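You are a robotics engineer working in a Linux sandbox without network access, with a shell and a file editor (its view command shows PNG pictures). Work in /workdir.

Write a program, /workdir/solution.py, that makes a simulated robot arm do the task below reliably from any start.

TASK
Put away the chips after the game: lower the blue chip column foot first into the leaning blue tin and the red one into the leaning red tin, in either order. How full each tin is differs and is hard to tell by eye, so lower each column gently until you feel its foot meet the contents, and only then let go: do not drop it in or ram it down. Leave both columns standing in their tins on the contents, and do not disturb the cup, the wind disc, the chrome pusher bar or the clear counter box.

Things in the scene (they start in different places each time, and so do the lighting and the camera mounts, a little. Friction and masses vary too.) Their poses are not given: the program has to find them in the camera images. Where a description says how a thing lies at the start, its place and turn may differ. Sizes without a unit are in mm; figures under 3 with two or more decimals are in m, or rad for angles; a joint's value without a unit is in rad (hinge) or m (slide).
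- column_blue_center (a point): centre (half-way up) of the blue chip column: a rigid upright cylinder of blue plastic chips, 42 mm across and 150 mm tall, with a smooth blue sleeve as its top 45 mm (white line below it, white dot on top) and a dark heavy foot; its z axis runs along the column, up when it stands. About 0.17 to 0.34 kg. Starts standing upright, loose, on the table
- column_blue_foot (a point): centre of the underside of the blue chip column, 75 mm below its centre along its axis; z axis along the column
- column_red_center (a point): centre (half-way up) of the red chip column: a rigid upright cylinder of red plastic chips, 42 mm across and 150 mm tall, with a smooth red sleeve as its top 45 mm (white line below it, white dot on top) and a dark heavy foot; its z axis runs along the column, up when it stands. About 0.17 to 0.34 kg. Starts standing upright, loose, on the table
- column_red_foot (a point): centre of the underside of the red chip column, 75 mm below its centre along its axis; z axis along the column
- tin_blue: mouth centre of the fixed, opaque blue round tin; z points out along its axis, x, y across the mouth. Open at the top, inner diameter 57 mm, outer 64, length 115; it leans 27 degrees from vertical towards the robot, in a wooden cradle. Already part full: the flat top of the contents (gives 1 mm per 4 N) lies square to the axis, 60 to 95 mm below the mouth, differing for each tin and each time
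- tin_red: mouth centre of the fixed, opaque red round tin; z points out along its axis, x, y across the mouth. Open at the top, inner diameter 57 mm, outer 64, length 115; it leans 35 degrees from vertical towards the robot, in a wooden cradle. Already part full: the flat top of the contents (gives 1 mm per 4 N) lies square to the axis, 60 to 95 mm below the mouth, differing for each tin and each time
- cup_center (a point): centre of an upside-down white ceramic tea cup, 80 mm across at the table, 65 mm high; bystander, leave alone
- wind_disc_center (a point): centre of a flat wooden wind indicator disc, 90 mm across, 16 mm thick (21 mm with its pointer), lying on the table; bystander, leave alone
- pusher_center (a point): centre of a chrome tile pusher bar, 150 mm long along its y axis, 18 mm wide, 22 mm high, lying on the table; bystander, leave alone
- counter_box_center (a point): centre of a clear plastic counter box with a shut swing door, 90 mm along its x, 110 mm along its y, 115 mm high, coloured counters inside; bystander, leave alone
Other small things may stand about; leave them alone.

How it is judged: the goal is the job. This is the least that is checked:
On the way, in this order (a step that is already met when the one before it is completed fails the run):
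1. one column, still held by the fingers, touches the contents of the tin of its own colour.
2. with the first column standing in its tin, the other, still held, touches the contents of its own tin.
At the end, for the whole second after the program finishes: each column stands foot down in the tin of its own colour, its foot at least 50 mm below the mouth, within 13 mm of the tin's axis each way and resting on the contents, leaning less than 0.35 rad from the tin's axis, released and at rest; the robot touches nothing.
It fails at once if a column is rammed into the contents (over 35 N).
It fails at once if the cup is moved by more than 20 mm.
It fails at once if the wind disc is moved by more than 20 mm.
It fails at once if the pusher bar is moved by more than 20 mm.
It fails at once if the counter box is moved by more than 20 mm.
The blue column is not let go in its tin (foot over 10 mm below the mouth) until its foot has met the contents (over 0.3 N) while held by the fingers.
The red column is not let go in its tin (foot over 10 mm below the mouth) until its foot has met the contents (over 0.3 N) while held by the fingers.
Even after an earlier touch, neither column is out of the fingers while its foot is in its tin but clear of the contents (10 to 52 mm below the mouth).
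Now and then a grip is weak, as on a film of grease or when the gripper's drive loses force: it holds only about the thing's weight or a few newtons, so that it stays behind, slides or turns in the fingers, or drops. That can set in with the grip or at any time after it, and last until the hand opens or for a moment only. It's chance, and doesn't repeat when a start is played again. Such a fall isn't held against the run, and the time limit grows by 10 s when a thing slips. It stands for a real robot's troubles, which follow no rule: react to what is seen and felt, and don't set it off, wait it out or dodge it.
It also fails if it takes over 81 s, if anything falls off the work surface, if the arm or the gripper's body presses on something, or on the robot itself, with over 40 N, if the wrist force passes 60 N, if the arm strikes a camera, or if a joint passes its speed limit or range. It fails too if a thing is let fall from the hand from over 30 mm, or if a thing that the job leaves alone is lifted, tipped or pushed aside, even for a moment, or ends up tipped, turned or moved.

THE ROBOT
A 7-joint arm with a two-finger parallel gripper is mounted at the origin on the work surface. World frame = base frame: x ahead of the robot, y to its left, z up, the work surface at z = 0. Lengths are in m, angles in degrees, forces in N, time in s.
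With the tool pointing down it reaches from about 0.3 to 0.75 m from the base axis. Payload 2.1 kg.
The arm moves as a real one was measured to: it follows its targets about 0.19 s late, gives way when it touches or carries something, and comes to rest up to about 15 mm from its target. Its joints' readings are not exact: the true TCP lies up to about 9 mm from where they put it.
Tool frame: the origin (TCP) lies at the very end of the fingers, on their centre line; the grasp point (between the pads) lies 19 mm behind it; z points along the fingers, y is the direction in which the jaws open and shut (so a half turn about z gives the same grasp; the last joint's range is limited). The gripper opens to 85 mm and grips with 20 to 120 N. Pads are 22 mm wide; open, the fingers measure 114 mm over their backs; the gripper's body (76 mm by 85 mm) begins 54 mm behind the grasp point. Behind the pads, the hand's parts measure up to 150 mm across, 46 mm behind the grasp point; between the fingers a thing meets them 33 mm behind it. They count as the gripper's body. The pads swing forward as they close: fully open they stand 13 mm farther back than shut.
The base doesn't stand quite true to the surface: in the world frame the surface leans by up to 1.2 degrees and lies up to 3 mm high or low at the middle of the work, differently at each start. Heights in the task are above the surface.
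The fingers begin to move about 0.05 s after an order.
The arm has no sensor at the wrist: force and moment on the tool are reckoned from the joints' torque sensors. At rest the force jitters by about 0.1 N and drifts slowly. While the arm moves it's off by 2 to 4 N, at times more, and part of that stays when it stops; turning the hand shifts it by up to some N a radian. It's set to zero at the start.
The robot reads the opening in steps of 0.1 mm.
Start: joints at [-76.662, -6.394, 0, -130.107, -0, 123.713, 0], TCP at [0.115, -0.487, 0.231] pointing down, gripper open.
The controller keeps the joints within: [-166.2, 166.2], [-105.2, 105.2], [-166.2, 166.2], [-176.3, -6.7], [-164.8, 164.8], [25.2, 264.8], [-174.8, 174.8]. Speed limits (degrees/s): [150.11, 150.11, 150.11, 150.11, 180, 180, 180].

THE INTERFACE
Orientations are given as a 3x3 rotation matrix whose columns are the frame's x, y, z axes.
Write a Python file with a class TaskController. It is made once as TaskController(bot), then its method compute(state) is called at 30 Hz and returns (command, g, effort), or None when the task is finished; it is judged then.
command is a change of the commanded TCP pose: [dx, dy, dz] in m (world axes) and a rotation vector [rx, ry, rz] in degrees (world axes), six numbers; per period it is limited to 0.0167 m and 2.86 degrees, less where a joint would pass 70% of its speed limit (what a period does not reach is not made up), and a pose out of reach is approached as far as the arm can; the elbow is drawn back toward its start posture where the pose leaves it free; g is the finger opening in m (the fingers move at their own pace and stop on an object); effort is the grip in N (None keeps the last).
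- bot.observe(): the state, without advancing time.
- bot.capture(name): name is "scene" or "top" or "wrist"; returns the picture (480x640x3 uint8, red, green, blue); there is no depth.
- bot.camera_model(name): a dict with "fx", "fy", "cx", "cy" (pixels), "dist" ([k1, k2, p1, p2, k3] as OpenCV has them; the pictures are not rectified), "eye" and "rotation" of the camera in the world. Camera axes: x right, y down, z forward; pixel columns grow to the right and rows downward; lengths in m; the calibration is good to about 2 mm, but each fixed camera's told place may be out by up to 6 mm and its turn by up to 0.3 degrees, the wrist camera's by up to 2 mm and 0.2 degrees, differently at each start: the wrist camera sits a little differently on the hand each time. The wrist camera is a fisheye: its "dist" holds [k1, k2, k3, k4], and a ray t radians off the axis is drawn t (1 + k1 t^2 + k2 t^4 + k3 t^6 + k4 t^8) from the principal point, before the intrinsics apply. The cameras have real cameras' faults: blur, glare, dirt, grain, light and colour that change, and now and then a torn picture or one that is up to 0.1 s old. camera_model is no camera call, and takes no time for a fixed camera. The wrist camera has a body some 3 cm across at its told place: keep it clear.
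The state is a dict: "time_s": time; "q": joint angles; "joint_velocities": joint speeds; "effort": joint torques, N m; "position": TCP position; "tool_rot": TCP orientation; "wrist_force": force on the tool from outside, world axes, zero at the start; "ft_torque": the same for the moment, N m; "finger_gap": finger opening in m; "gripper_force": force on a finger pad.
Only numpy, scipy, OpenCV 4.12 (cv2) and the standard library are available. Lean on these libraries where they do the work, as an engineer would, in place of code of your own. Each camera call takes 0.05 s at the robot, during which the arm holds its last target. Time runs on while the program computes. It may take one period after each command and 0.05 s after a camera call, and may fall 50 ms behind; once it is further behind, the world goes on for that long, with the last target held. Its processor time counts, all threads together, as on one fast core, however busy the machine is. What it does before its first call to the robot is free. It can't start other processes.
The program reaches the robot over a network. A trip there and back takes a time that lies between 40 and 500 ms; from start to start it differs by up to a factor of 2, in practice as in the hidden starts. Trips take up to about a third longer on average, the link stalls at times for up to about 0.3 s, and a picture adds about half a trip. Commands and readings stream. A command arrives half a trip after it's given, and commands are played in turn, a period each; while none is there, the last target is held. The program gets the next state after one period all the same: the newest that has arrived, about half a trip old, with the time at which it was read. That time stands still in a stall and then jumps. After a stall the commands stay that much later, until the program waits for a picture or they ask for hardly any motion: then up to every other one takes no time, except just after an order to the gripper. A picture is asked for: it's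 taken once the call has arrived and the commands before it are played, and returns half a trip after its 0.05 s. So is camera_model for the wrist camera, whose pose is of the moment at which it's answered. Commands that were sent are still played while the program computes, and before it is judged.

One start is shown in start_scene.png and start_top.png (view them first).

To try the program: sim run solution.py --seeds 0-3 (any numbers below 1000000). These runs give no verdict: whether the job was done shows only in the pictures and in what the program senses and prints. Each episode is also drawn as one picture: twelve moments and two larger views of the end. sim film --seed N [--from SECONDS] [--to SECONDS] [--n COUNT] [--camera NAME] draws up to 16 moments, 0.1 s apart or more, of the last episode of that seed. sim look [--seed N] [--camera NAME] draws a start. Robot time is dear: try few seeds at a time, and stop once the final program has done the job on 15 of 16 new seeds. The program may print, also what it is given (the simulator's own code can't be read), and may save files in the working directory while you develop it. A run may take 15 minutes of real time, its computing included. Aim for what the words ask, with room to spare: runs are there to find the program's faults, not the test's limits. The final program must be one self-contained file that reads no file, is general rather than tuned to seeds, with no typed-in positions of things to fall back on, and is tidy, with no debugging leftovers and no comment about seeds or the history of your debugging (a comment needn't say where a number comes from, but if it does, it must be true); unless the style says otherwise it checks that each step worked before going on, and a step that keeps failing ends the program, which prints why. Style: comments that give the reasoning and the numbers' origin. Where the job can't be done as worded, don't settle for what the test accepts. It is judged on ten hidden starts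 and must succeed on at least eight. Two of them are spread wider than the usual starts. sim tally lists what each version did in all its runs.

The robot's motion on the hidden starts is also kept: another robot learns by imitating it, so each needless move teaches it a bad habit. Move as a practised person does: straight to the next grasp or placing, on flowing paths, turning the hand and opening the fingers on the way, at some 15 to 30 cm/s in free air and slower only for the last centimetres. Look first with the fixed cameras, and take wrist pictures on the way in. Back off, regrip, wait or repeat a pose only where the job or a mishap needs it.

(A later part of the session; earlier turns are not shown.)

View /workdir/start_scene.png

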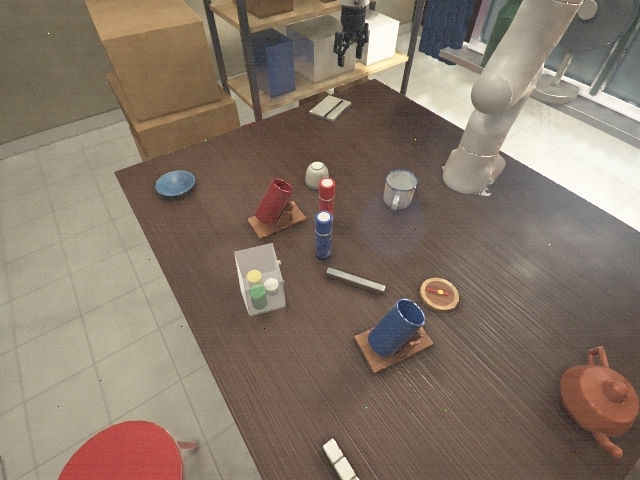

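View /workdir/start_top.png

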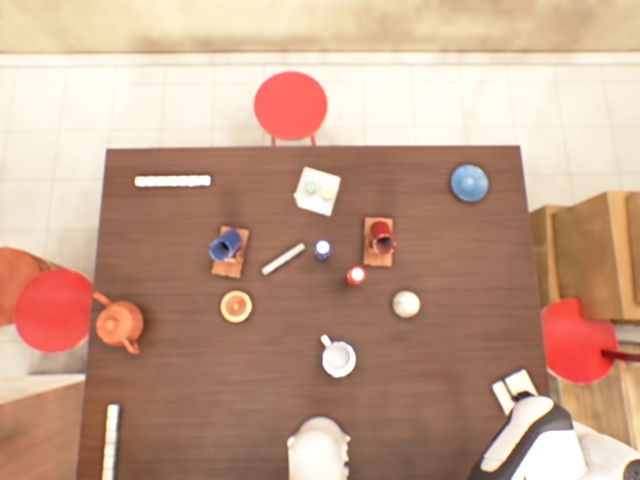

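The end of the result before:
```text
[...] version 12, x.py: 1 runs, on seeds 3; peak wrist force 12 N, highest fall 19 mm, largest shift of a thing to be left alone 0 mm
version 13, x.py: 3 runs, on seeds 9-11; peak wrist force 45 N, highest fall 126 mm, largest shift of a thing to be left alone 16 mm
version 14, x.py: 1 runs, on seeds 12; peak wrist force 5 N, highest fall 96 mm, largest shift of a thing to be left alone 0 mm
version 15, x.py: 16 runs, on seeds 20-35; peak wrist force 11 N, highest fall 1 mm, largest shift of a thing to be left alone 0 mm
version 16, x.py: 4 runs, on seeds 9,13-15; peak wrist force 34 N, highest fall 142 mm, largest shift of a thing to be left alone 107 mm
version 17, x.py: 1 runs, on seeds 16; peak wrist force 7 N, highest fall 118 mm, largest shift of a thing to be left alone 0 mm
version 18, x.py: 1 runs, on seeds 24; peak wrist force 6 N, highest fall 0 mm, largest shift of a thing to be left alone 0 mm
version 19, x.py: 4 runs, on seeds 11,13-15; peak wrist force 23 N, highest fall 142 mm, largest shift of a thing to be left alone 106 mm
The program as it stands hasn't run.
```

```bash
cd /workdir && sed -n 818,932p solution.py; echo ......; sed -n 1165,1240p solution.py; cat inj.py; tail -150 runs.log | cut -c1-260
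```

```text
    def pose(self):
        return np.array(self.state["position"]), np.array(self.state["tool_rot"])

    def weak_for(self):
        return self.state["time_s"] - self.firm_at

    def dropped(self):
        return self.held is not None and self.state["finger_gap"] < 0.034    # a held column reads 40 mm

    def holds_in_tin(self, colour, depth):
        return is_in(self.tins[colour], self.held.to_world(*self.pose()), depth)

    def fixed_views(self):
        views = [View(self.bot.capture(name), self.bot.camera_model(name)) for name in ("scene", "top")]
        self.read(self.bot.observe())
        return views

    def wrist_view(self):
        image = self.bot.capture("wrist")
        self.read(self.bot.observe())
        p, rot = self.pose()
        return View(image, dict(self.lens, eye=p + rot @ self.lens["eye"], rotation=rot @ self.lens["rotation"]), True)

    def survey(self):
        """Find the tins and columns with the fixed cameras, before the arm is in their way."""
        lens = self.bot.camera_model("wrist")
        p, rot = self.start
        self.lens = dict(lens, eye=(lens["eye"] - p) @ rot, rotation=rot.T @ lens["rotation"])
        for _ in range(3):
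            views, scores = self.fixed_views(), []
            for colour in LEAN:
                self.tins[colour], score = locate_tin(views, colour)
                scores.append(score)
            for colour in LEAN:
                self.columns[colour], score = locate_standing(views, colour, self.tins.values())
                scores.append(score)
            print("DBG survey", np.round(scores, 2))
            if min(scores) > 0.2:
                self.homes = dict(self.columns)
                self.rough = [*self.tins.values(), *self.columns.values()]
                return
        raise GiveUp("the fixed cameras don't show both tins and both columns")

    def look_at_held(self, colour):
        """Measure how the column sits in the fingers; returns the view with the column masked out."""
        for _ in range(2):
            view = self.wrist_view()
            self.watch()
            column, score = sight_held(view, colour, *self.pose(), self.held)
            print("DBG held", round(self.state["time_s"], 1), column.to_tool(*self.pose()).top.round(4), column.to_tool(*self.pose()).foot.round(4), round(score, 2))
            if score > 0.4:
                self.held = column.to_tool(*self.pose())
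                break
        else:    # not to be seen: if the fingers stay apart it is there, and presumably as it was
            yield from self.wait(self.dropped, 0.3)
            self.watch()
        return view.without(self.held.to_world(*self.pose()))

    def is_rough(self, thing):
        return any(thing is other for other in self.rough)

    def expected(self, thing):
        """Where the wrist camera should find a thing that only the fixed cameras have seen so far."""
        return thing.moved(self.shift) if self.is_rough(thing) else thing

    def obstacles(self, colour):
        return [*self.tins.values(), *(column for c, column in self.columns.items() if c != colour), *self.clutter]

    # ---- moving

    def watch(self):
        if self.dropped():
            raise Mishap("slipped out of the fingers")
        if np.linalg.norm(self.state["wrist_force"]) > 30:    # free moves read up to about 12 N
            raise Blocked("the hand ran into something")

    def wait(self, done, seconds):
        for _ in range(round(seconds / DT)):
            if done():
                return True
            yield self.p, self.rot
        return done()

    def choose(self, options):
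        """The cheapest option that the arm can comfortably get to and through."""
        q, tried = np.radians(self.state["q"]), []
        # The spheres stand out from the real hand by a few mm.
        for choice in sorted((o for o in options if o.room > -0.004), key=lambda o: o.cost):
            ps, rots = swing((self.p, self.rot), choice.poses[0], ZERO, 0.1 * UP, 0.02 * UP, 0.0)
            reach = ease_of_reach(q, [*zip(ps[25:-15:7], rots[25:-15:7]), *choice.poses])
            if reach > 0.4:
                tried.append((min(reach, 1) - 0.05 * choice.cost, choice))
            if reach >= 1:
                break
        if not tried:
            raise GiveUp("there is no way for the hand that is both free and within reach")
        print("DBG choose", len(tried), round(reach, 2), round(max(tried, key=lambda t: t[0])[1].cost, 2))
        return max(tried, key=lambda t: t[0])[1]

    def way_out(self, colour):
        """The straight move that frees the hand and its load before they go sideways."""
        if not self.held:
            return self.leave
        column, tin = self.held.to_world(self.p, self.rot), self.tins[colour]
        if tin.distance(column.foot) < 0.02 and column.axis @ tin.axis > 0.9:
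            return max(tin.depth(column.foot) + 0.025, 0) * tin.axis
        return max(CARRY_Z + COL_R * is_lying(column) - column.foot[2], 0) * UP

    def travel(self, colour, end, arrive, obstacles, firmly=False):
        """Swing to a pose, arching only as high as it takes to pass 30 mm over the obstacles."""
        tip = self.held.foot if self.held else ZERO
        spheres = hand_spheres(2 * COL_R if self.held else OPEN, self.held)
        leave = self.way_out(colour)
        for bulge in np.arange(0, 0.16, 0.015):
            ps, rots = swing((self.p, self.rot), end, tip, leave, arrive, bulge)
......
        """After a mishap: work out where the column is."""
        if self.dropped():
            tin, home = self.tins[colour], self.homes[colour]
            column, self.held, self.gap = self.held.to_world(*self.pose()), None, OPEN
            self.leave = 0.03 * column.axis
            if is_in(tin, column, -0.02):
                self.columns[colour] = stowed(tin, MID_DEPTH)
            elif np.linalg.norm(across(column.foot - home.foot, UP)) < 0.02:
                self.columns[colour], self.leave = column_at(home.top), ZERO
            else:
                self.columns[colour] = None
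        elif not self.held and self.gap < NARROW:
            self.gap = NARROW
            yield from self.wait(lambda: self.state["finger_gap"] > 0.046, 1.0)

    def put_away(self, colour):
        bumps = 0
        for _ in range(TRIES):
            try:
                if self.held and self.weak_for() > 0:
                    yield from self.look_at_held(colour)
                if self.held and (is_askew(self.held) or self.weak_for() > 0):
                    yield from self.set_down(colour)
                if not self.held:
                    if self.columns[colour] is None:
                        yield from self.find_again(colour)
                    yield from self.pick(colour)
                for _ in range(2):    # laid clear, then stood up
                    if is_lying(self.columns[colour]):
                        yield from self.set_down(colour)
                        yield from self.pick(colour)
                if is_lying(self.columns[colour]):
                    raise Mishap("still can't be taken by its sleeve")
                yield from self.insert(colour)
                return
            except Mishap as mishap:
                print(f"{self.state['time_s']:.1f} s, {colour} column: {mishap}.")
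                if isinstance(mishap, Blocked):
                    yield from self.relax()
                    bumps += 1
                    if bumps > 1:
                        raise GiveUp(f"something unseen is in the way of the {colour} column")
                yield from self.take_stock(colour)
        raise GiveUp(f"the {colour} column is not in its tin after {TRIES} tries")

    def order(self):
        """The order with the most room for the hand and then the least travel. A stowed column
        sticks out toward the robot, and can stand over the other one."""
        def cost(colours):
            columns, here, total = dict(self.columns), self.p, 0.0
            for colour in colours:
                column, tin = columns.pop(colour), self.tins[colour]
                grasps = table_options(column, GRIP, heading_of(tin), 90, [*columns.values(), *self.tins.values()])
                placings = tin_options(tin, GRIP, (-0.05, 0.03, 0.095), list(columns.values()))
                total += min(o.cost for o in grasps) + min(o.cost for o in placings)
                total += 3 * (np.linalg.norm(column.top - here) + np.linalg.norm(tin.top - column.top))
                columns[colour], here = stowed(tin, 0.06), tin.top
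            return total

        return min((("blue", "red"), ("red", "blue")), key=cost)

    def job(self):
        self.survey()
        for colour in self.order():
            yield from self.put_away(colour)
        yield from timed(np.linspace(self.p, self.p + 1.3 * self.leave, 20), np.array([self.rot] * 20))
        _, score = sight_column(self.wrist_view(), colour, self.columns[colour], self.tins[colour])
        print("DBG final", round(score, 2))
        if score < 0.3:
            raise GiveUp(f"the {colour} column was let go on the contents, but can't be seen in its tin")
        print("Both columns were let go on the contents of their tins.")

_B2=TaskController
class TaskController(_B2):
    MODES={}
    def compute(s,st):
        if not hasattr(s,'_n'): s._n=0; s._on=False; s._done=False; s._mode=s.MODES.get(s._id,s.DEF)
        mode,g,dur,fake=s._mode
        if s._on and fake and st['finger_gap']>.036 and st['finger_gap']<.044: st=dict(st,gripper_force=90.)
        r=super().compute(st)
        if r is None: return r
        if s.held is not None and not s._done and not s._on:
            f=s.held.to_world(*s.pose()).foot; t=min(s.tins.values(),key=lambda t:t.distance(f)); h=min(np.linalg.norm((f-c.foot)[:2]) for c in s.homes.values())
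            if mode=='lift' or mode=='carry' and h>.03 or mode=='near' and t.distance(f)<.08 and h>.03 or mode=='tin' and is_in(t,s.held.to_world(*s.pose()),.02): s._on=True; print('INJECT',s._mode,st['time_s'])
        if s._on:
            s._n+=1
            if s._n>dur or s.gap>.05: s._on=False; s._done=True
            else: return r[0],g,r[2]
        return r
    6.8 s, red column: slipped out of the fingers.
    DBG find [(array([0.521, 0.24 , 0.155]), array([-0.62,  0.1 ,  0.78]), 0.65), (array([0.689, 0.096, 0.15 ]), array([0., 0., 1.]), 0.43), (array([0.731, 0.146, 0.021]), array([0.5 , 0.87, 0.  ]), 0.83)]
    DBG find [(array([0.521, 0.24 , 0.156]), array([-0.62,  0.1 ,  0.78]), 0.63), (array([0.688, 0.096, 0.15 ]), array([0., 0., 1.]), 0.42), (array([0.733, 0.143, 0.021]), array([0.64, 0.77, 0.  ]), 0.82)]
    Stopping: there is no way for the hand that is both free and within reach.
seed 14: ran (57.32 s, 0.92 s of it while the program computed)
  peaks (forces smoothed over 0.04 s; joint_speed as a share of its limit): {'wrist_N': 15.14, 'joint_speed': 0.6}
  printed:
    id 866239
    DBG cradle blue [ 9.9 10.8] 0.72
    DBG cradle red [10.4  6.3] 0.76
    DBG survey [1.   0.97 0.87 0.67]
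    DBG choose 1 1.53 0.0
    DBG col red 3.5 [ 0.0101 -0.0082 -0.0028] [0. 0. 1.] 0.8
    DBG grip [-0.0006  0.     -0.0001] 0.040446 91
    DBG choose 1 1.47 0.0
    INJECT ('carry', 0.046, 7, 0) 6.0
    6.3 s, red column: the grip has gone weak.
    6.5 s, red column: slipped out of the fingers.
    DBG find [(array([0.554, 0.095, 0.155]), array([-0.63,  0.07,  0.77]), 0.66), (array([0.575, 0.18 , 0.15 ]), array([0., 0., 1.]), 0.24), (array([0.516, 0.215, 0.021]), array([0., 1., 0.]), 0.84)]
    DBG find [(array([0.554, 0.096, 0.154]), array([-0.63,  0.07,  0.77]), 0.65), (array([ 0.538, -0.227,  0.15 ]), array([0., 0., 1.]), 0.24), (array([0.516, 0.215, 0.021]), array([0., 1., 0.]), 0.83)]
    DBG choose 1 1.75 3.43
    DBG col red 15.1 [ 0.0104 -0.008  -0.0064] [-0.    1.   -0.05] 0.54
    DBG grip [ 0.     -0.0007  0.0007] 0.04032 61
    DBG choose 1 1.77 0.0
    DBG choose 1 1.03 0.17
    DBG col red 24.3 [ 0.0112 -0.0004 -0.005 ] [ 0.67  0.74 -0.01] 0.62
    DBG grip [-0.0001  0.0004  0.0006] 0.04032 58
    DBG choose 11 1.1 2.36
    DBG held 31.9 [-0.009   0.0005 -0.006 ] [-0.1214  0.0003  0.0934] 0.42
    DBG choose 1 1.63 0.0
    DBG col red 37.5 [-0.0034  0.0031 -0.0009] [0. 0. 1.] 0.76
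    DBG grip [-0.0036 -0.0002 -0.0004] 0.04032 91
    DBG choose 1 1.48 0.0
    DBG held 41.1 [-0.0066  0.0004 -0.0378] [0.0299 0.0011 0.1078] 0.84
    DBG tin red [0.0033 0.0019 0.0065] 0.42 [0.03  0.005 0.16 ]
    DBG cradle red [6.3 8.1] 0.56
    DBG touch 44.1 0.0704 0.08 0.0011
    DBG choose 1 1.87 0.0
    DBG col blue 46.5 [ 0.0105 -0.0093 -0.0052] [0. 0. 1.] 0.82
    DBG grip [-0.001  -0.0007 -0.003 ] 0.040446 91
    DBG choose 1 1.59 0.0
    DBG held 51.3 [-0.005   0.0005 -0.0385] [0.0352 0.     0.106 ] 0.8
    DBG tin blue [-0.0034 -0.0025  0.0031] 0.57 [0.025 0.    0.157]
    DBG cradle blue [10.8 13. ] 0.5
    DBG touch 54.7 0.0757 0.0838 0.0017
    DBG final 1.0
    Both columns were let go on the contents of their tins.
seed 15: ran (54.87 s, 0.96 s of it while the program computed)
  peaks (forces smoothed over 0.04 s; joint_speed as a share of its limit): {'wrist_N': 9.59, 'joint_speed': 0.69}
  printed:
    id 853606
    DBG cradle blue [ -8. -13.] 0.71
    DBG cradle red [-1.5 -4.6] 0.69
    DBG survey [0.99 0.98 0.84 0.61]
    DBG choose 1 1.46 0.0
    DBG col blue 3.9 [ 0.0072 -0.0161 -0.0048] [0. 0. 1.] 0.85
    DBG grip [ 0.0001  0.0018 -0.0008] 0.040698 72
    DBG choose 1 1.73 0.0
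    INJECT ('carry', 0.046, 7, 0) 6.4333
    6.9 s, blue column: the grip has gone weak.
    7.2 s, blue column: slipped out of the fingers.
    DBG find [(array([0.586, 0.165, 0.175]), array([-0.54, -0.09,  0.84]), 0.67), (array([0.702, 0.043, 0.15 ]), array([0., 0., 1.]), 0.58), (array([0.769, 0.015, 0.021]), array([ 0.87, -0.5 , -0.  ]), 0.99)]
    DBG find [(array([0.586, 0.165, 0.175]), array([-0.54, -0.09,  0.84]), 0.68), (array([0.702, 0.043, 0.15 ]), array([0., 0., 1.]), 0.58), (array([0.769, 0.015, 0.021]), array([ 0.87, -0.5 , -0.  ]), 0.99)]
    DBG choose 1 1.65 8.62
    DBG col blue 15.7 [ 0.0092 -0.0057  0.0013] [ 0.89 -0.46 -0.02] 0.62
    DBG grip [-0.0006  0.0009  0.002 ] 0.04032 52
    DBG choose 1 1.34 0.0
    DBG choose 1 1.72 0.17
    DBG col blue 24.5 [ 0.0112 -0.0007 -0.003 ] [ 0.68  0.74 -0.01] 0.68
    DBG grip [-0.0008 -0.0014  0.0021] 0.03969 90
    DBG choose 2 1.48 1.31
    DBG held 30.7 [-0.0094 -0.0013 -0.0021] [-0.1239  0.002   0.0948] 0.38
    DBG held 30.9 [-0.0101  0.0007 -0.0042] [-0.123   0.0003  0.0946] 0.44
    DBG choose 8 0.57 1.57
    DBG col blue 35.6 [ 0.005  0.002 -0.   ] [0. 0. 1.] 0.88
    DBG grip [ 0.      0.0002 -0.0009] 0.040446 91
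    DBG choose 1 1.91 0.0
    DBG held 39.9 [-0.0042  0.0031 -0.0385] [0.0339 0.0016 0.1065] 0.88
    DBG tin blue [0.0073 0.0071 0.0046] 0.56 [ 0.03  -0.011  0.165]
    DBG cradle blue [-13. -12.] 0.55
    DBG touch 42.7 0.0594 0.0724 0.0025
    DBG choose 1 1.96 0.0
    DBG col red 44.9 [ 0.0127 -0.0066 -0.002 ] [0. 0. 1.] 0.8
    DBG grip [-0.0002  0.0011 -0.0025] 0.040824 78
    DBG choose 1 1.46 0.0
    DBG held 49.0 [-0.0048  0.0034 -0.0375] [ 0.0363 -0.0019  0.1067] 0.8
    DBG tin red [-0.0025 -0.0077  0.001 ] 0.45 [0.029 0.011 0.165]
    DBG cradle red [-4.6 -3.1] 0.6
    DBG touch 52.3 0.0687 0.08 0.0006
    DBG final 1.0
    Both columns were let go on the contents of their tins.
seed 13 drawn, picture: /workdir/pics/film_87_13.png
seed 14 drawn, picture: /workdir/pics/film_87_14.png
seed 15 drawn, picture: /workdir/pics/film_87_15.png
3 run
seed 11: ran (74.26 s, 1.45 s of it while the program computed)
  peaks (forces smoothed over 0.04 s; joint_speed as a share of its limit): {'wrist_N': 23.28, 'joint_speed': 0.68}
  printed:
    id 843247
    DBG cradle blue [ -7.1 -12.8] 0.53
    DBG cradle red [-15.2 -10.9] 0.6
    DBG survey [0.9  0.85 0.62 0.46]
    DBG choose 1 1.45 0.0
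    DBG col red 3.7 [ 0.0091  0.0002 -0.0056] [0. 0. 1.] 0.71
    DBG grip [ 0.     -0.0014 -0.0012] 0.040446 91
    DBG choose 1 1.26 0.48
    INJECT ('carry', 0.046, 7, 0) 6.8333
    7.3 s, red column: the grip has gone weak.
    7.7 s, red column: slipped out of the fingers.
    DBG find [(array([ 0.532, -0.088,  0.193]), array([-0.37,  0.23,  0.9 ]), 0.27), (array([0.378, 0.534, 0.15 ]), array([0., 0., 1.]), 0.29), (array([ 0.283, -0.034,  0.021]), array([-0.94,  0.34,  0.  ]), 0.88)]
    DBG find [(array([ 0.532, -0.088,  0.193]), array([-0.38,  0.23,  0.9 ]), 0.29), (array([0.379, 0.535, 0.15 ]), array([0., 0., 1.]), 0.28), (array([ 0.283, -0.034,  0.021]), array([-0.94,  0.34,  0.  ]), 0.85)]
    DBG choose 2 1.28 2.0
    DBG col red 14.3 [ 0.0051 -0.0082 -0.0038] [-0.97  0.26 -0.02] 0.6
    DBG grip [-0.0028  0.0013  0.0013] 0.039438 91
    DBG choose 1 1.66 0.52
    DBG choose 1 1.72 0.17
    DBG col red 25.5 [-0.0901  0.0955  0.    ] [-0.57  0.82 -0.02] 0.12
    DBG col red 25.7 [-0.12    0.1399  0.0016] [-0.56  0.83  0.01] 0.12
    DBG col red 25.9 [-0.0943  0.1379  0.0006] [-0.7   0.71 -0.01] 0.14
    25.9 s, red column: isn't where it was expected.
    DBG find [(array([ 0.519, -0.118,  0.201]), array([-0.43,  0.02,  0.9 ]), 0.43), (array([0.378, 0.535, 0.15 ]), array([0., 0., 1.]), 0.26), (array([ 0.275, -0.372,  0.021]), array([ 0.64, -0.77, -0.  ]), 0.62)]
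    DBG find [(array([ 0.52 , -0.117,  0.201]), array([-0.42,  0.03,  0.9 ]), 0.42), (array([0.379, 0.535, 0.15 ]), array([0., 0., 1.]), 0.28), (array([ 0.278, -0.369,  0.021]), array([ 0.64, -0.77, -0.  ]), 0.62)]
    DBG choose 1 1.69 0.17
    DBG col red 31.0 [ 0.001  -0.0092 -0.0063] [ 0.66 -0.75  0.01] 0.6
    40.1 s, red column: the hand doesn't settle on its line.
    DBG choose 1 1.98 0.17
    DBG col red 41.5 [-0.0012  0.0014 -0.0061] [ 0.66 -0.75 -0.01] 0.61
    DBG grip [0.0005 0.0003 0.0038] 0.039816 91
    DBG choose 4 1.76 1.31
    DBG held 47.9 [-0.01   0.    -0.009] [-0.1239  0.      0.0887] 0.5
    DBG choose 2 0.35 1.57
    DBG col red 52.8 [-0.0035 -0.002  -0.0048] [0. 0. 1.] 0.77
    DBG grip [-0.0006  0.0007  0.0007] 0.04032 90
    DBG choose 1 1.26 0.48
    DBG held 57.5 [-0.0078  0.001  -0.0377] [ 0.0324 -0.0035  0.1068] 0.9
    DBG tin red [ 0.0057 -0.0031  0.005 ] 0.4 [ 0.033 -0.     0.165]
    DBG cradle red [-10.9  -7.9] 0.59
    DBG touch 61.1 0.0844 0.0959 0.0004
    DBG choose 1 1.91 1.03
    DBG col blue 63.5 [ 0.0136  0.0003 -0.0045] [0. 0. 1.] 0.78
    DBG grip [ 0.0006 -0.0021  0.0008] 0.040446 91
    DBG choose 1 1.8 0.0
    DBG held 68.1 [-0.0037  0.0005 -0.0361] [0.0357 0.0008 0.1086] 0.92
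    DBG tin blue [0.0058 0.0016 0.0007] 0.57 [ 0.035 -0.005  0.167]
    DBG cradle blue [-12.8 -11.6] 0.5
    DBG touch 71.7 0.072 0.0823 0.0011
    DBG final 1.0
    Both columns were let go on the contents of their tins.
seed 11 drawn, picture: /workdir/pics/film_88_11.png
1 run
```

View /workdir/pics/film_87_13.png

View /workdir/pics/film_87_15.png

View /workdir/pics/film_88_11.png

View /workdir/pics/film_87_14.png

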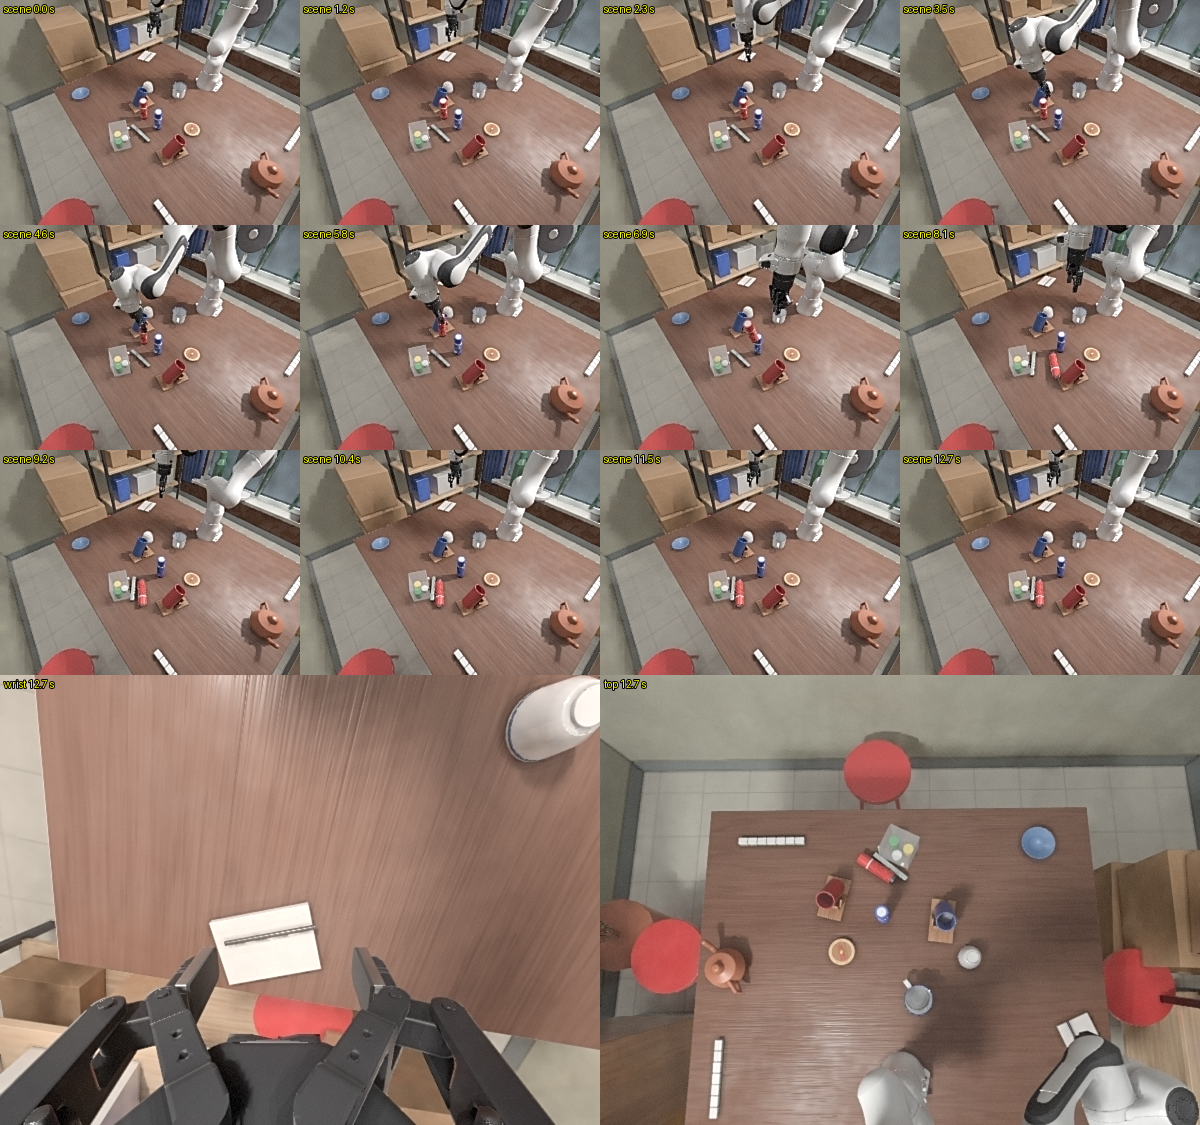

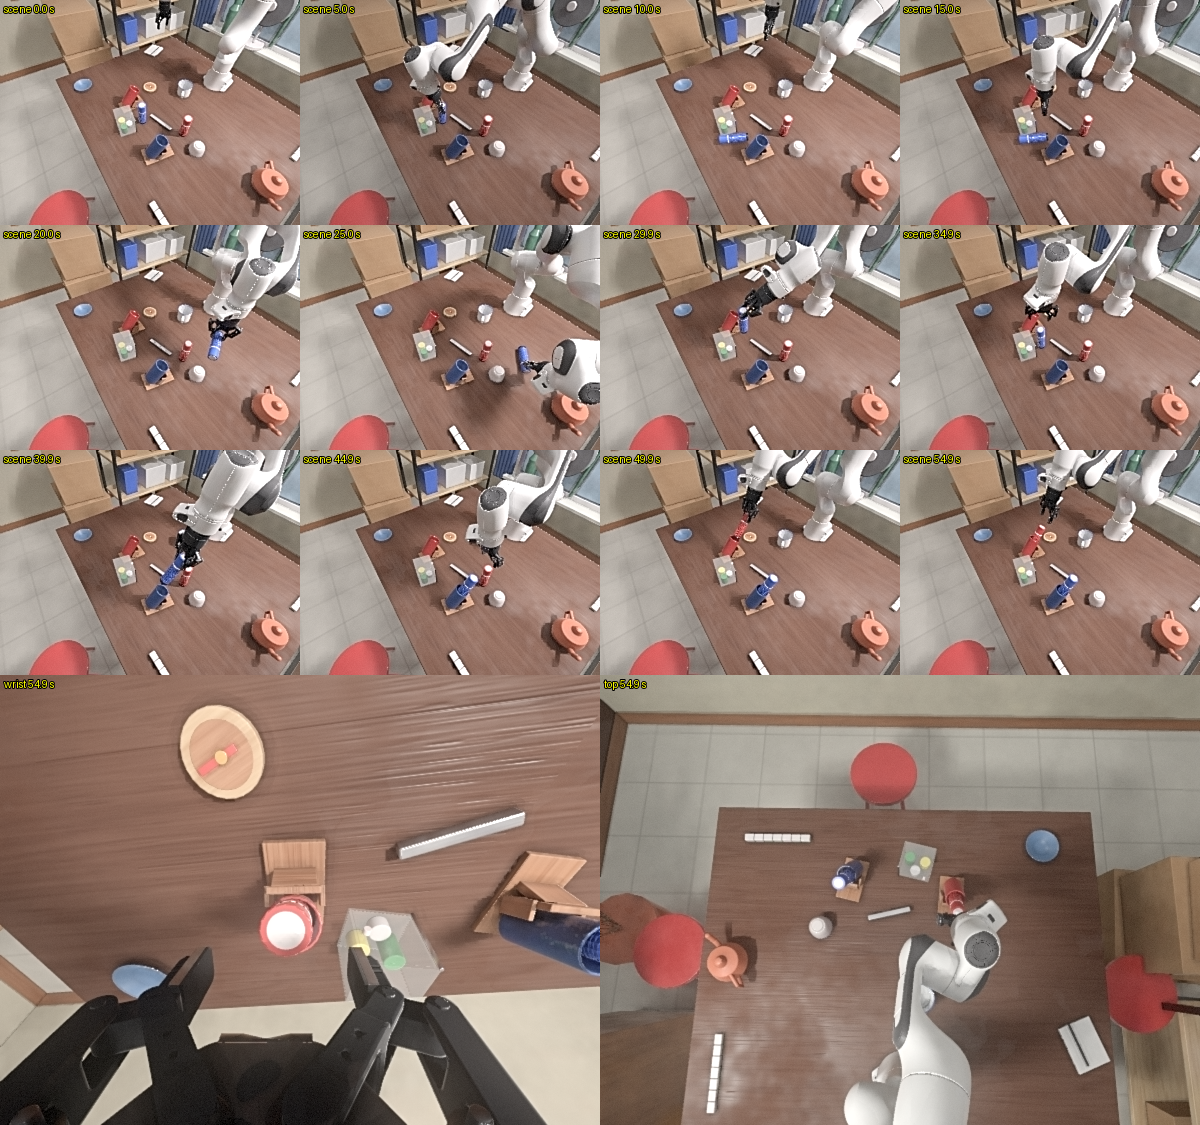

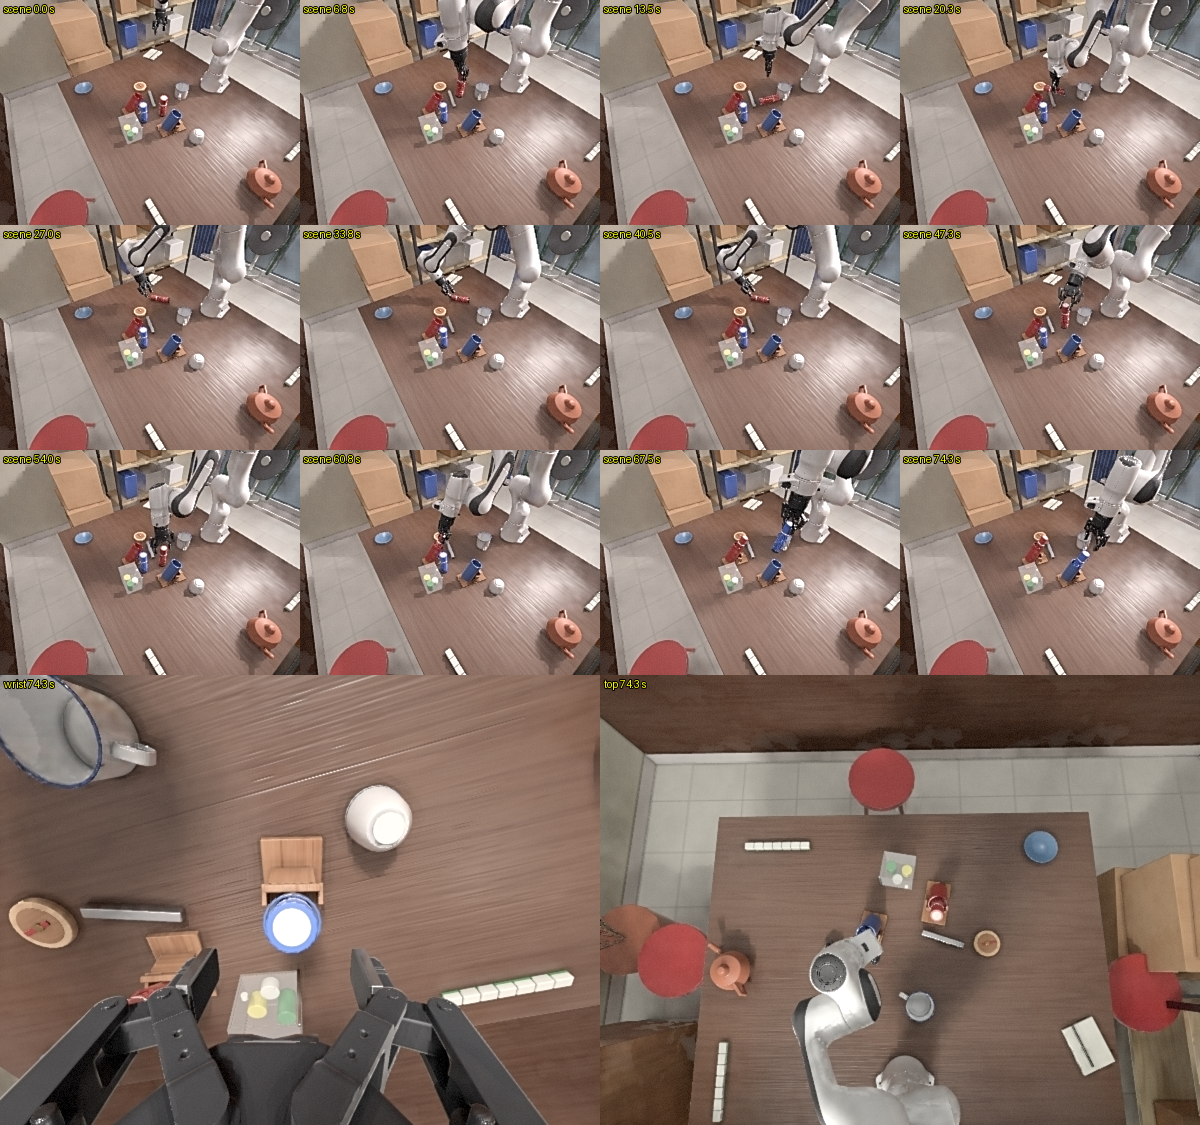

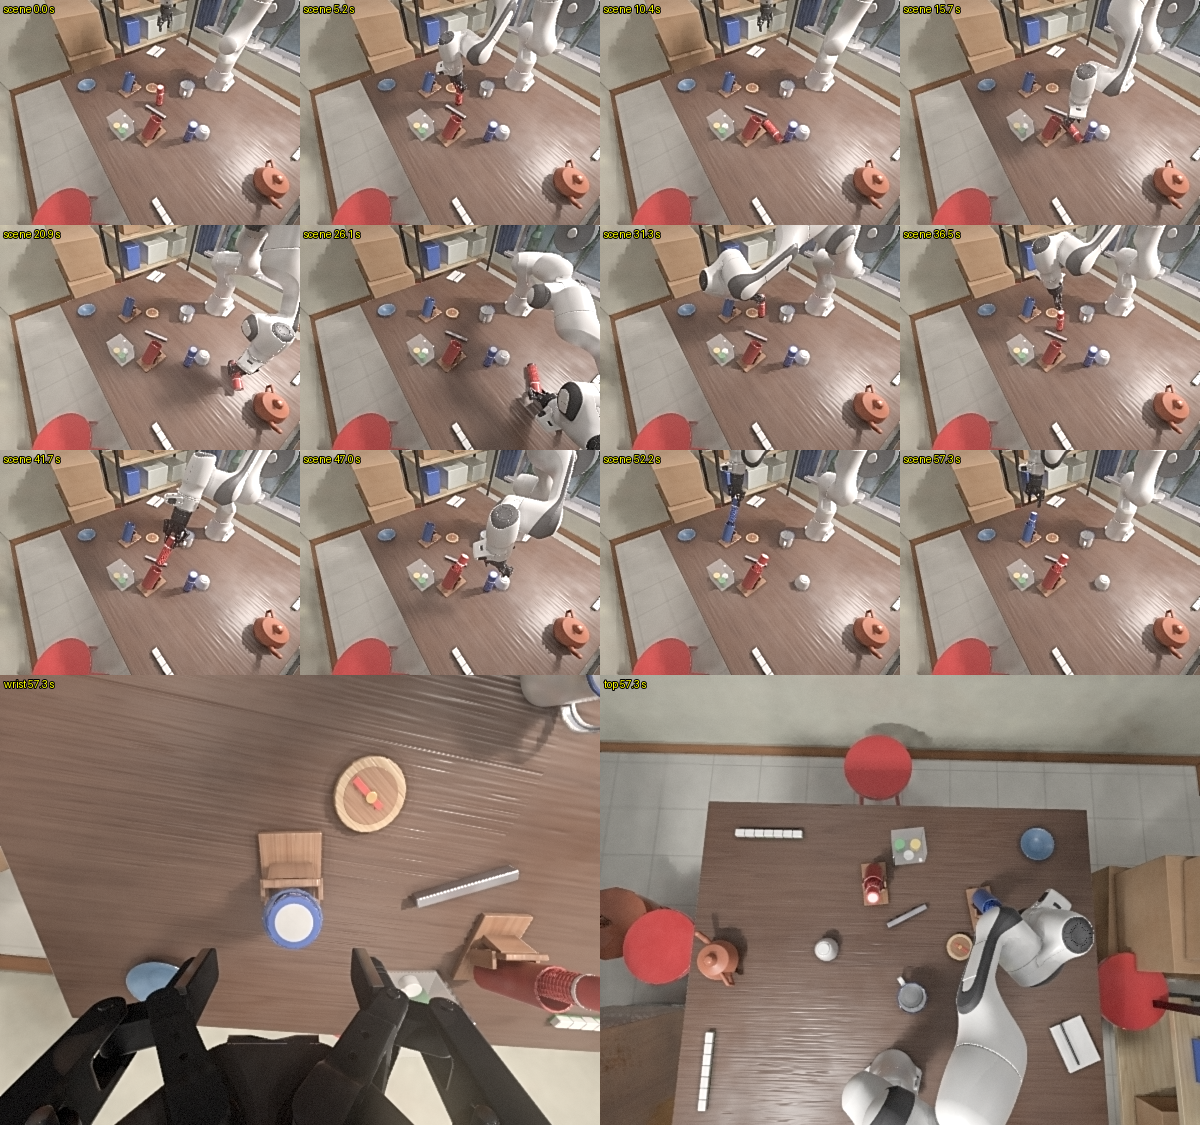

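```bash
cd /workdir && cat > t5.py <<'E'
import pickle,numpy as np,glob,os,solution as S
np.set_printoptions(precision=4,suppress=True,linewidth=200)
f=open('d/r_843247.pkl','rb');L=[]
while 1:
    try:L.append(pickle.load(f))
    except EOFError:break
k=0
for r in L:
    if r[0]=='st' and 31<r[1]['time_s']<43.5:
        k+=1
        if k%10==0: print(round(r[1]['time_s'],1),r[2],r[1]['position']-r[2],r[5][:3],r[6][:3],np.round(r[1]['wrist_force'],1),np.degrees(S.turn_between(r[3],np.array(r[1]['tool_rot']))).round(1))
E
python3 t5.py
```

```text
31.4 [ 0.2742 -0.3475  0.0501] [ 0.0003 -0.0007  0.    ] [ 0.0014 -0.003   0.0005] [ 0.002   0.0017 -0.0012] [ 2.  -2.3 -0.2] [-0.1 -0.1 -0.1]
31.8 [ 0.2742 -0.3475  0.0501] [ 0.0002 -0.0008  0.    ] [ 0.0014 -0.003   0.0005] [ 0.0019  0.0017 -0.0012] [ 2.2 -2.3 -0.1] [-0.1 -0.1 -0.1]
32.1 [ 0.2742 -0.3475  0.0501] [ 0.0001 -0.0009  0.    ] [ 0.0014 -0.003   0.0005] [ 0.0019  0.0017 -0.0012] [ 2.4 -2.4 -0.1] [-0.1 -0.1 -0.1]
32.4 [ 0.2742 -0.3475  0.0501] [ 0.     -0.001   0.0001] [ 0.0014 -0.003   0.0005] [ 0.0019  0.0016 -0.0011] [ 2.4 -2.6 -0.1] [-0.1 -0.1 -0.1]
32.8 [ 0.2742 -0.3475  0.0501] [-0.0001 -0.001   0.    ] [ 0.0014 -0.003   0.0005] [ 0.0018  0.0016 -0.0011] [ 2.4 -2.4  0.1] [-0.1 -0.1 -0.1]
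33.1 [ 0.2742 -0.3475  0.0501] [-0.0002 -0.0011  0.    ] [ 0.0014 -0.003   0.0005] [ 0.0018  0.0015 -0.0011] [ 2.3 -2.4 -0. ] [-0.1 -0.1 -0.1]
33.4 [ 0.2742 -0.3475  0.0501] [-0.0002 -0.0011  0.    ] [ 0.0014 -0.003   0.0005] [ 0.0018  0.0015 -0.0011] [ 2.3 -2.4 -0. ] [-0.1 -0.1 -0.1]
33.8 [ 0.2742 -0.3475  0.0501] [-0.0003 -0.0012  0.0001] [ 0.0014 -0.003   0.0005] [ 0.0017  0.0015 -0.0011] [ 2.3 -2.4 -0.2] [-0.1 -0.1 -0.2]
34.1 [ 0.2742 -0.3475  0.0501] [-0.0003 -0.0012  0.    ] [ 0.0014 -0.003   0.0005] [ 0.0017  0.0015 -0.0011] [ 2.4 -2.5 -0. ] [-0.1 -0.1 -0.2]
34.4 [ 0.2742 -0.3475  0.0501] [-0.0003 -0.0013  0.0001] [ 0.0014 -0.003   0.0005] [ 0.0017  0.0015 -0.0011] [ 2.3 -2.4 -0.1] [-0.1 -0.1 -0.2]
34.8 [ 0.2742 -0.3475  0.0501] [-0.0004 -0.0013  0.    ] [ 0.0014 -0.003   0.0005] [ 0.0017  0.0015 -0.0011] [ 2.3 -2.5 -0.1] [-0.1 -0.1 -0.2]
35.1 [ 0.2742 -0.3475  0.0501] [-0.0004 -0.0013  0.    ] [ 0.0014 -0.003   0.0005] [ 0.0017  0.0015 -0.0011] [ 2.4 -2.3 -0. ] [-0.1 -0.1 -0.2]
35.4 [ 0.2742 -0.3475  0.0501] [-0.0004 -0.0013  0.    ] [ 0.0014 -0.003   0.0005] [ 0.0017  0.0015 -0.0011] [ 2.4 -2.3 -0. ] [-0.1 -0.1 -0.2]
35.8 [ 0.2742 -0.3475  0.0501] [-0.0004 -0.0013  0.    ] [ 0.0014 -0.003   0.0005] [ 0.0017  0.0014 -0.0011] [ 2.4 -2.1 -0.1] [-0.1 -0.1 -0.2]
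36.1 [ 0.2742 -0.3475  0.0501] [-0.0005 -0.0013  0.0001] [ 0.0014 -0.003   0.0005] [ 0.0016  0.0014 -0.0011] [ 2.4 -2.2 -0.1] [-0.1 -0.1 -0.2]
36.4 [ 0.2742 -0.3475  0.0501] [-0.0005 -0.0013  0.    ] [ 0.0014 -0.003   0.0005] [ 0.0017  0.0014 -0.0011] [ 2.3 -2.2 -0.1] [-0.1 -0.1 -0.2]
36.8 [ 0.2742 -0.3475  0.0501] [-0.0005 -0.0014  0.    ] [ 0.0014 -0.003   0.0005] [ 0.0017  0.0015 -0.0011] [ 2.4 -2.3 -0.1] [-0.1 -0.1 -0.2]
37.1 [ 0.2742 -0.3475  0.0501] [-0.0005 -0.0014  0.    ] [ 0.0014 -0.003   0.0005] [ 0.0017  0.0015 -0.0011] [ 2.3 -2.2 -0.3] [-0.1 -0.1 -0.2]
37.4 [ 0.2742 -0.3475  0.0501] [-0.0005 -0.0014  0.0001] [ 0.0014 -0.003   0.0005] [ 0.0017  0.0015 -0.0011] [ 2.4 -2.2 -0.2] [-0.1 -0.1 -0.2]
37.8 [ 0.2742 -0.3475  0.0501] [-0.0005 -0.0014  0.0001] [ 0.0014 -0.003   0.0005] [ 0.0016  0.0014 -0.0011] [ 2.4 -2.2 -0.2] [-0.1 -0.1 -0.2]
38.1 [ 0.2742 -0.3475  0.0501] [-0.0005 -0.0014  0.    ] [ 0.0014 -0.003   0.0005] [ 0.0016  0.0014 -0.0011] [ 2.3 -2.1 -0.2] [-0.1 -0.1 -0.2]
38.4 [ 0.2742 -0.3475  0.0501] [-0.0005 -0.0014  0.0001] [ 0.0014 -0.003   0.0005] [ 0.0016  0.0014 -0.0011] [ 2.3 -2.2 -0.2] [-0.1 -0.1 -0.2]
38.8 [ 0.2742 -0.3475  0.0501] [-0.0005 -0.0014  0.    ] [ 0.0014 -0.003   0.0005] [ 0.0016  0.0014 -0.0011] [ 2.3 -2.2 -0.2] [-0.1 -0.1 -0.2]
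39.1 [ 0.2742 -0.3475  0.0501] [-0.0006 -0.0014  0.    ] [ 0.0014 -0.003   0.0005] [ 0.0016  0.0014 -0.0011] [ 2.3 -2.2 -0.1] [-0.1 -0.1 -0.2]
39.4 [ 0.2742 -0.3475  0.0501] [-0.0006 -0.0014  0.    ] [ 0.0014 -0.003   0.0005] [ 0.0016  0.0014 -0.0011] [ 2.2 -2.2 -0.1] [-0.1 -0.1 -0.2]
39.8 [ 0.2742 -0.3475  0.0501] [-0.0006 -0.0014  0.    ] [ 0.0014 -0.003   0.0005] [ 0.0016  0.0014 -0.0011] [ 2.3 -2.1 -0.2] [-0.1 -0.1 -0.2]
40.1 [ 0.2742 -0.3475  0.0518] [-0.0006 -0.0014 -0.0017] [ 0.0014 -0.003   0.0005] [0.001 0.002 0.002] [ 2.3 -2.2 -0.2] [-0.1 -0.1 -0.2]
40.4 [ 0.2742 -0.3475  0.1002] [ 0.0004 -0.0026 -0.0465] [ 0.0014 -0.003   0.0005] [-0.0011  0.0036  0.012 ] [ 1.1 -1.5 -1.9] [-0.2 -0.2 -0.2]
40.8 [ 0.27   -0.3527  0.1176] [ 0.0068  0.0007 -0.0078] [ 0.0014 -0.003   0.0005] [ 0.     -0.0041  0.0063] [ 1.9 -2.7 -1.1] [-0.4 -0.1 -0.2]
41.1 [ 0.2639 -0.3602  0.0871] [0.0096 0.0005 0.036 ] [ 0.0014 -0.003   0.0005] [-0.002  -0.0032 -0.0006] [ 3.1 -2.5  1.2] [-0.8 -0.8 -0.1]
41.6 [ 0.2637 -0.36    0.0732] [ 0.0015 -0.0031  0.0055] [ 0.0014 -0.003   0.0005] [-0.0013 -0.0022 -0.0009] [ 1.4 -2.1 -0.3] [ 0.2 -0.5 -0.5]
42.0 [ 0.2625 -0.3588  0.0532] [ 0.0032 -0.0051  0.0205] [ 0.0014 -0.003   0.0005] [ 0.0026 -0.0069  0.0004] [ 1.8 -1.4  0.2] [-0.6 -1.2 -0.6]
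42.3 [ 0.2625 -0.3588  0.0432] [ 0.0027 -0.0046  0.0099] [ 0.0007 -0.0017  0.0005] [ 0.0002 -0.0025  0.0018] [ 3.2 -2.2 -0.2] [-0.2 -0.8 -0.5]
42.6 [ 0.2625 -0.3588  0.0299] [ 0.0025 -0.0022  0.0146] [-0.001   0.0007  0.0005] [-0.0001 -0.0001 -0.0005] [ 3.3 -2.3 -0.2] [ 0.1 -0.5 -0.2]
43.0 [ 0.2625 -0.3588  0.0099] [0.0014 0.0017 0.0206] [-0.0027  0.0008  0.0005] [ 0.0003 -0.0025 -0.0007] [ 2.4 -1.9 -0.2] [-0.  -0.2  0.2]
43.3 [ 0.2625 -0.3588 -0.0005] [-0.0002  0.0029  0.0092] [-0.0028 -0.0012  0.0005] [ 0.0016 -0.0066  0.0004] [ 1.9 -2.6 -1.6] [-0.  -0.   0.2]
```

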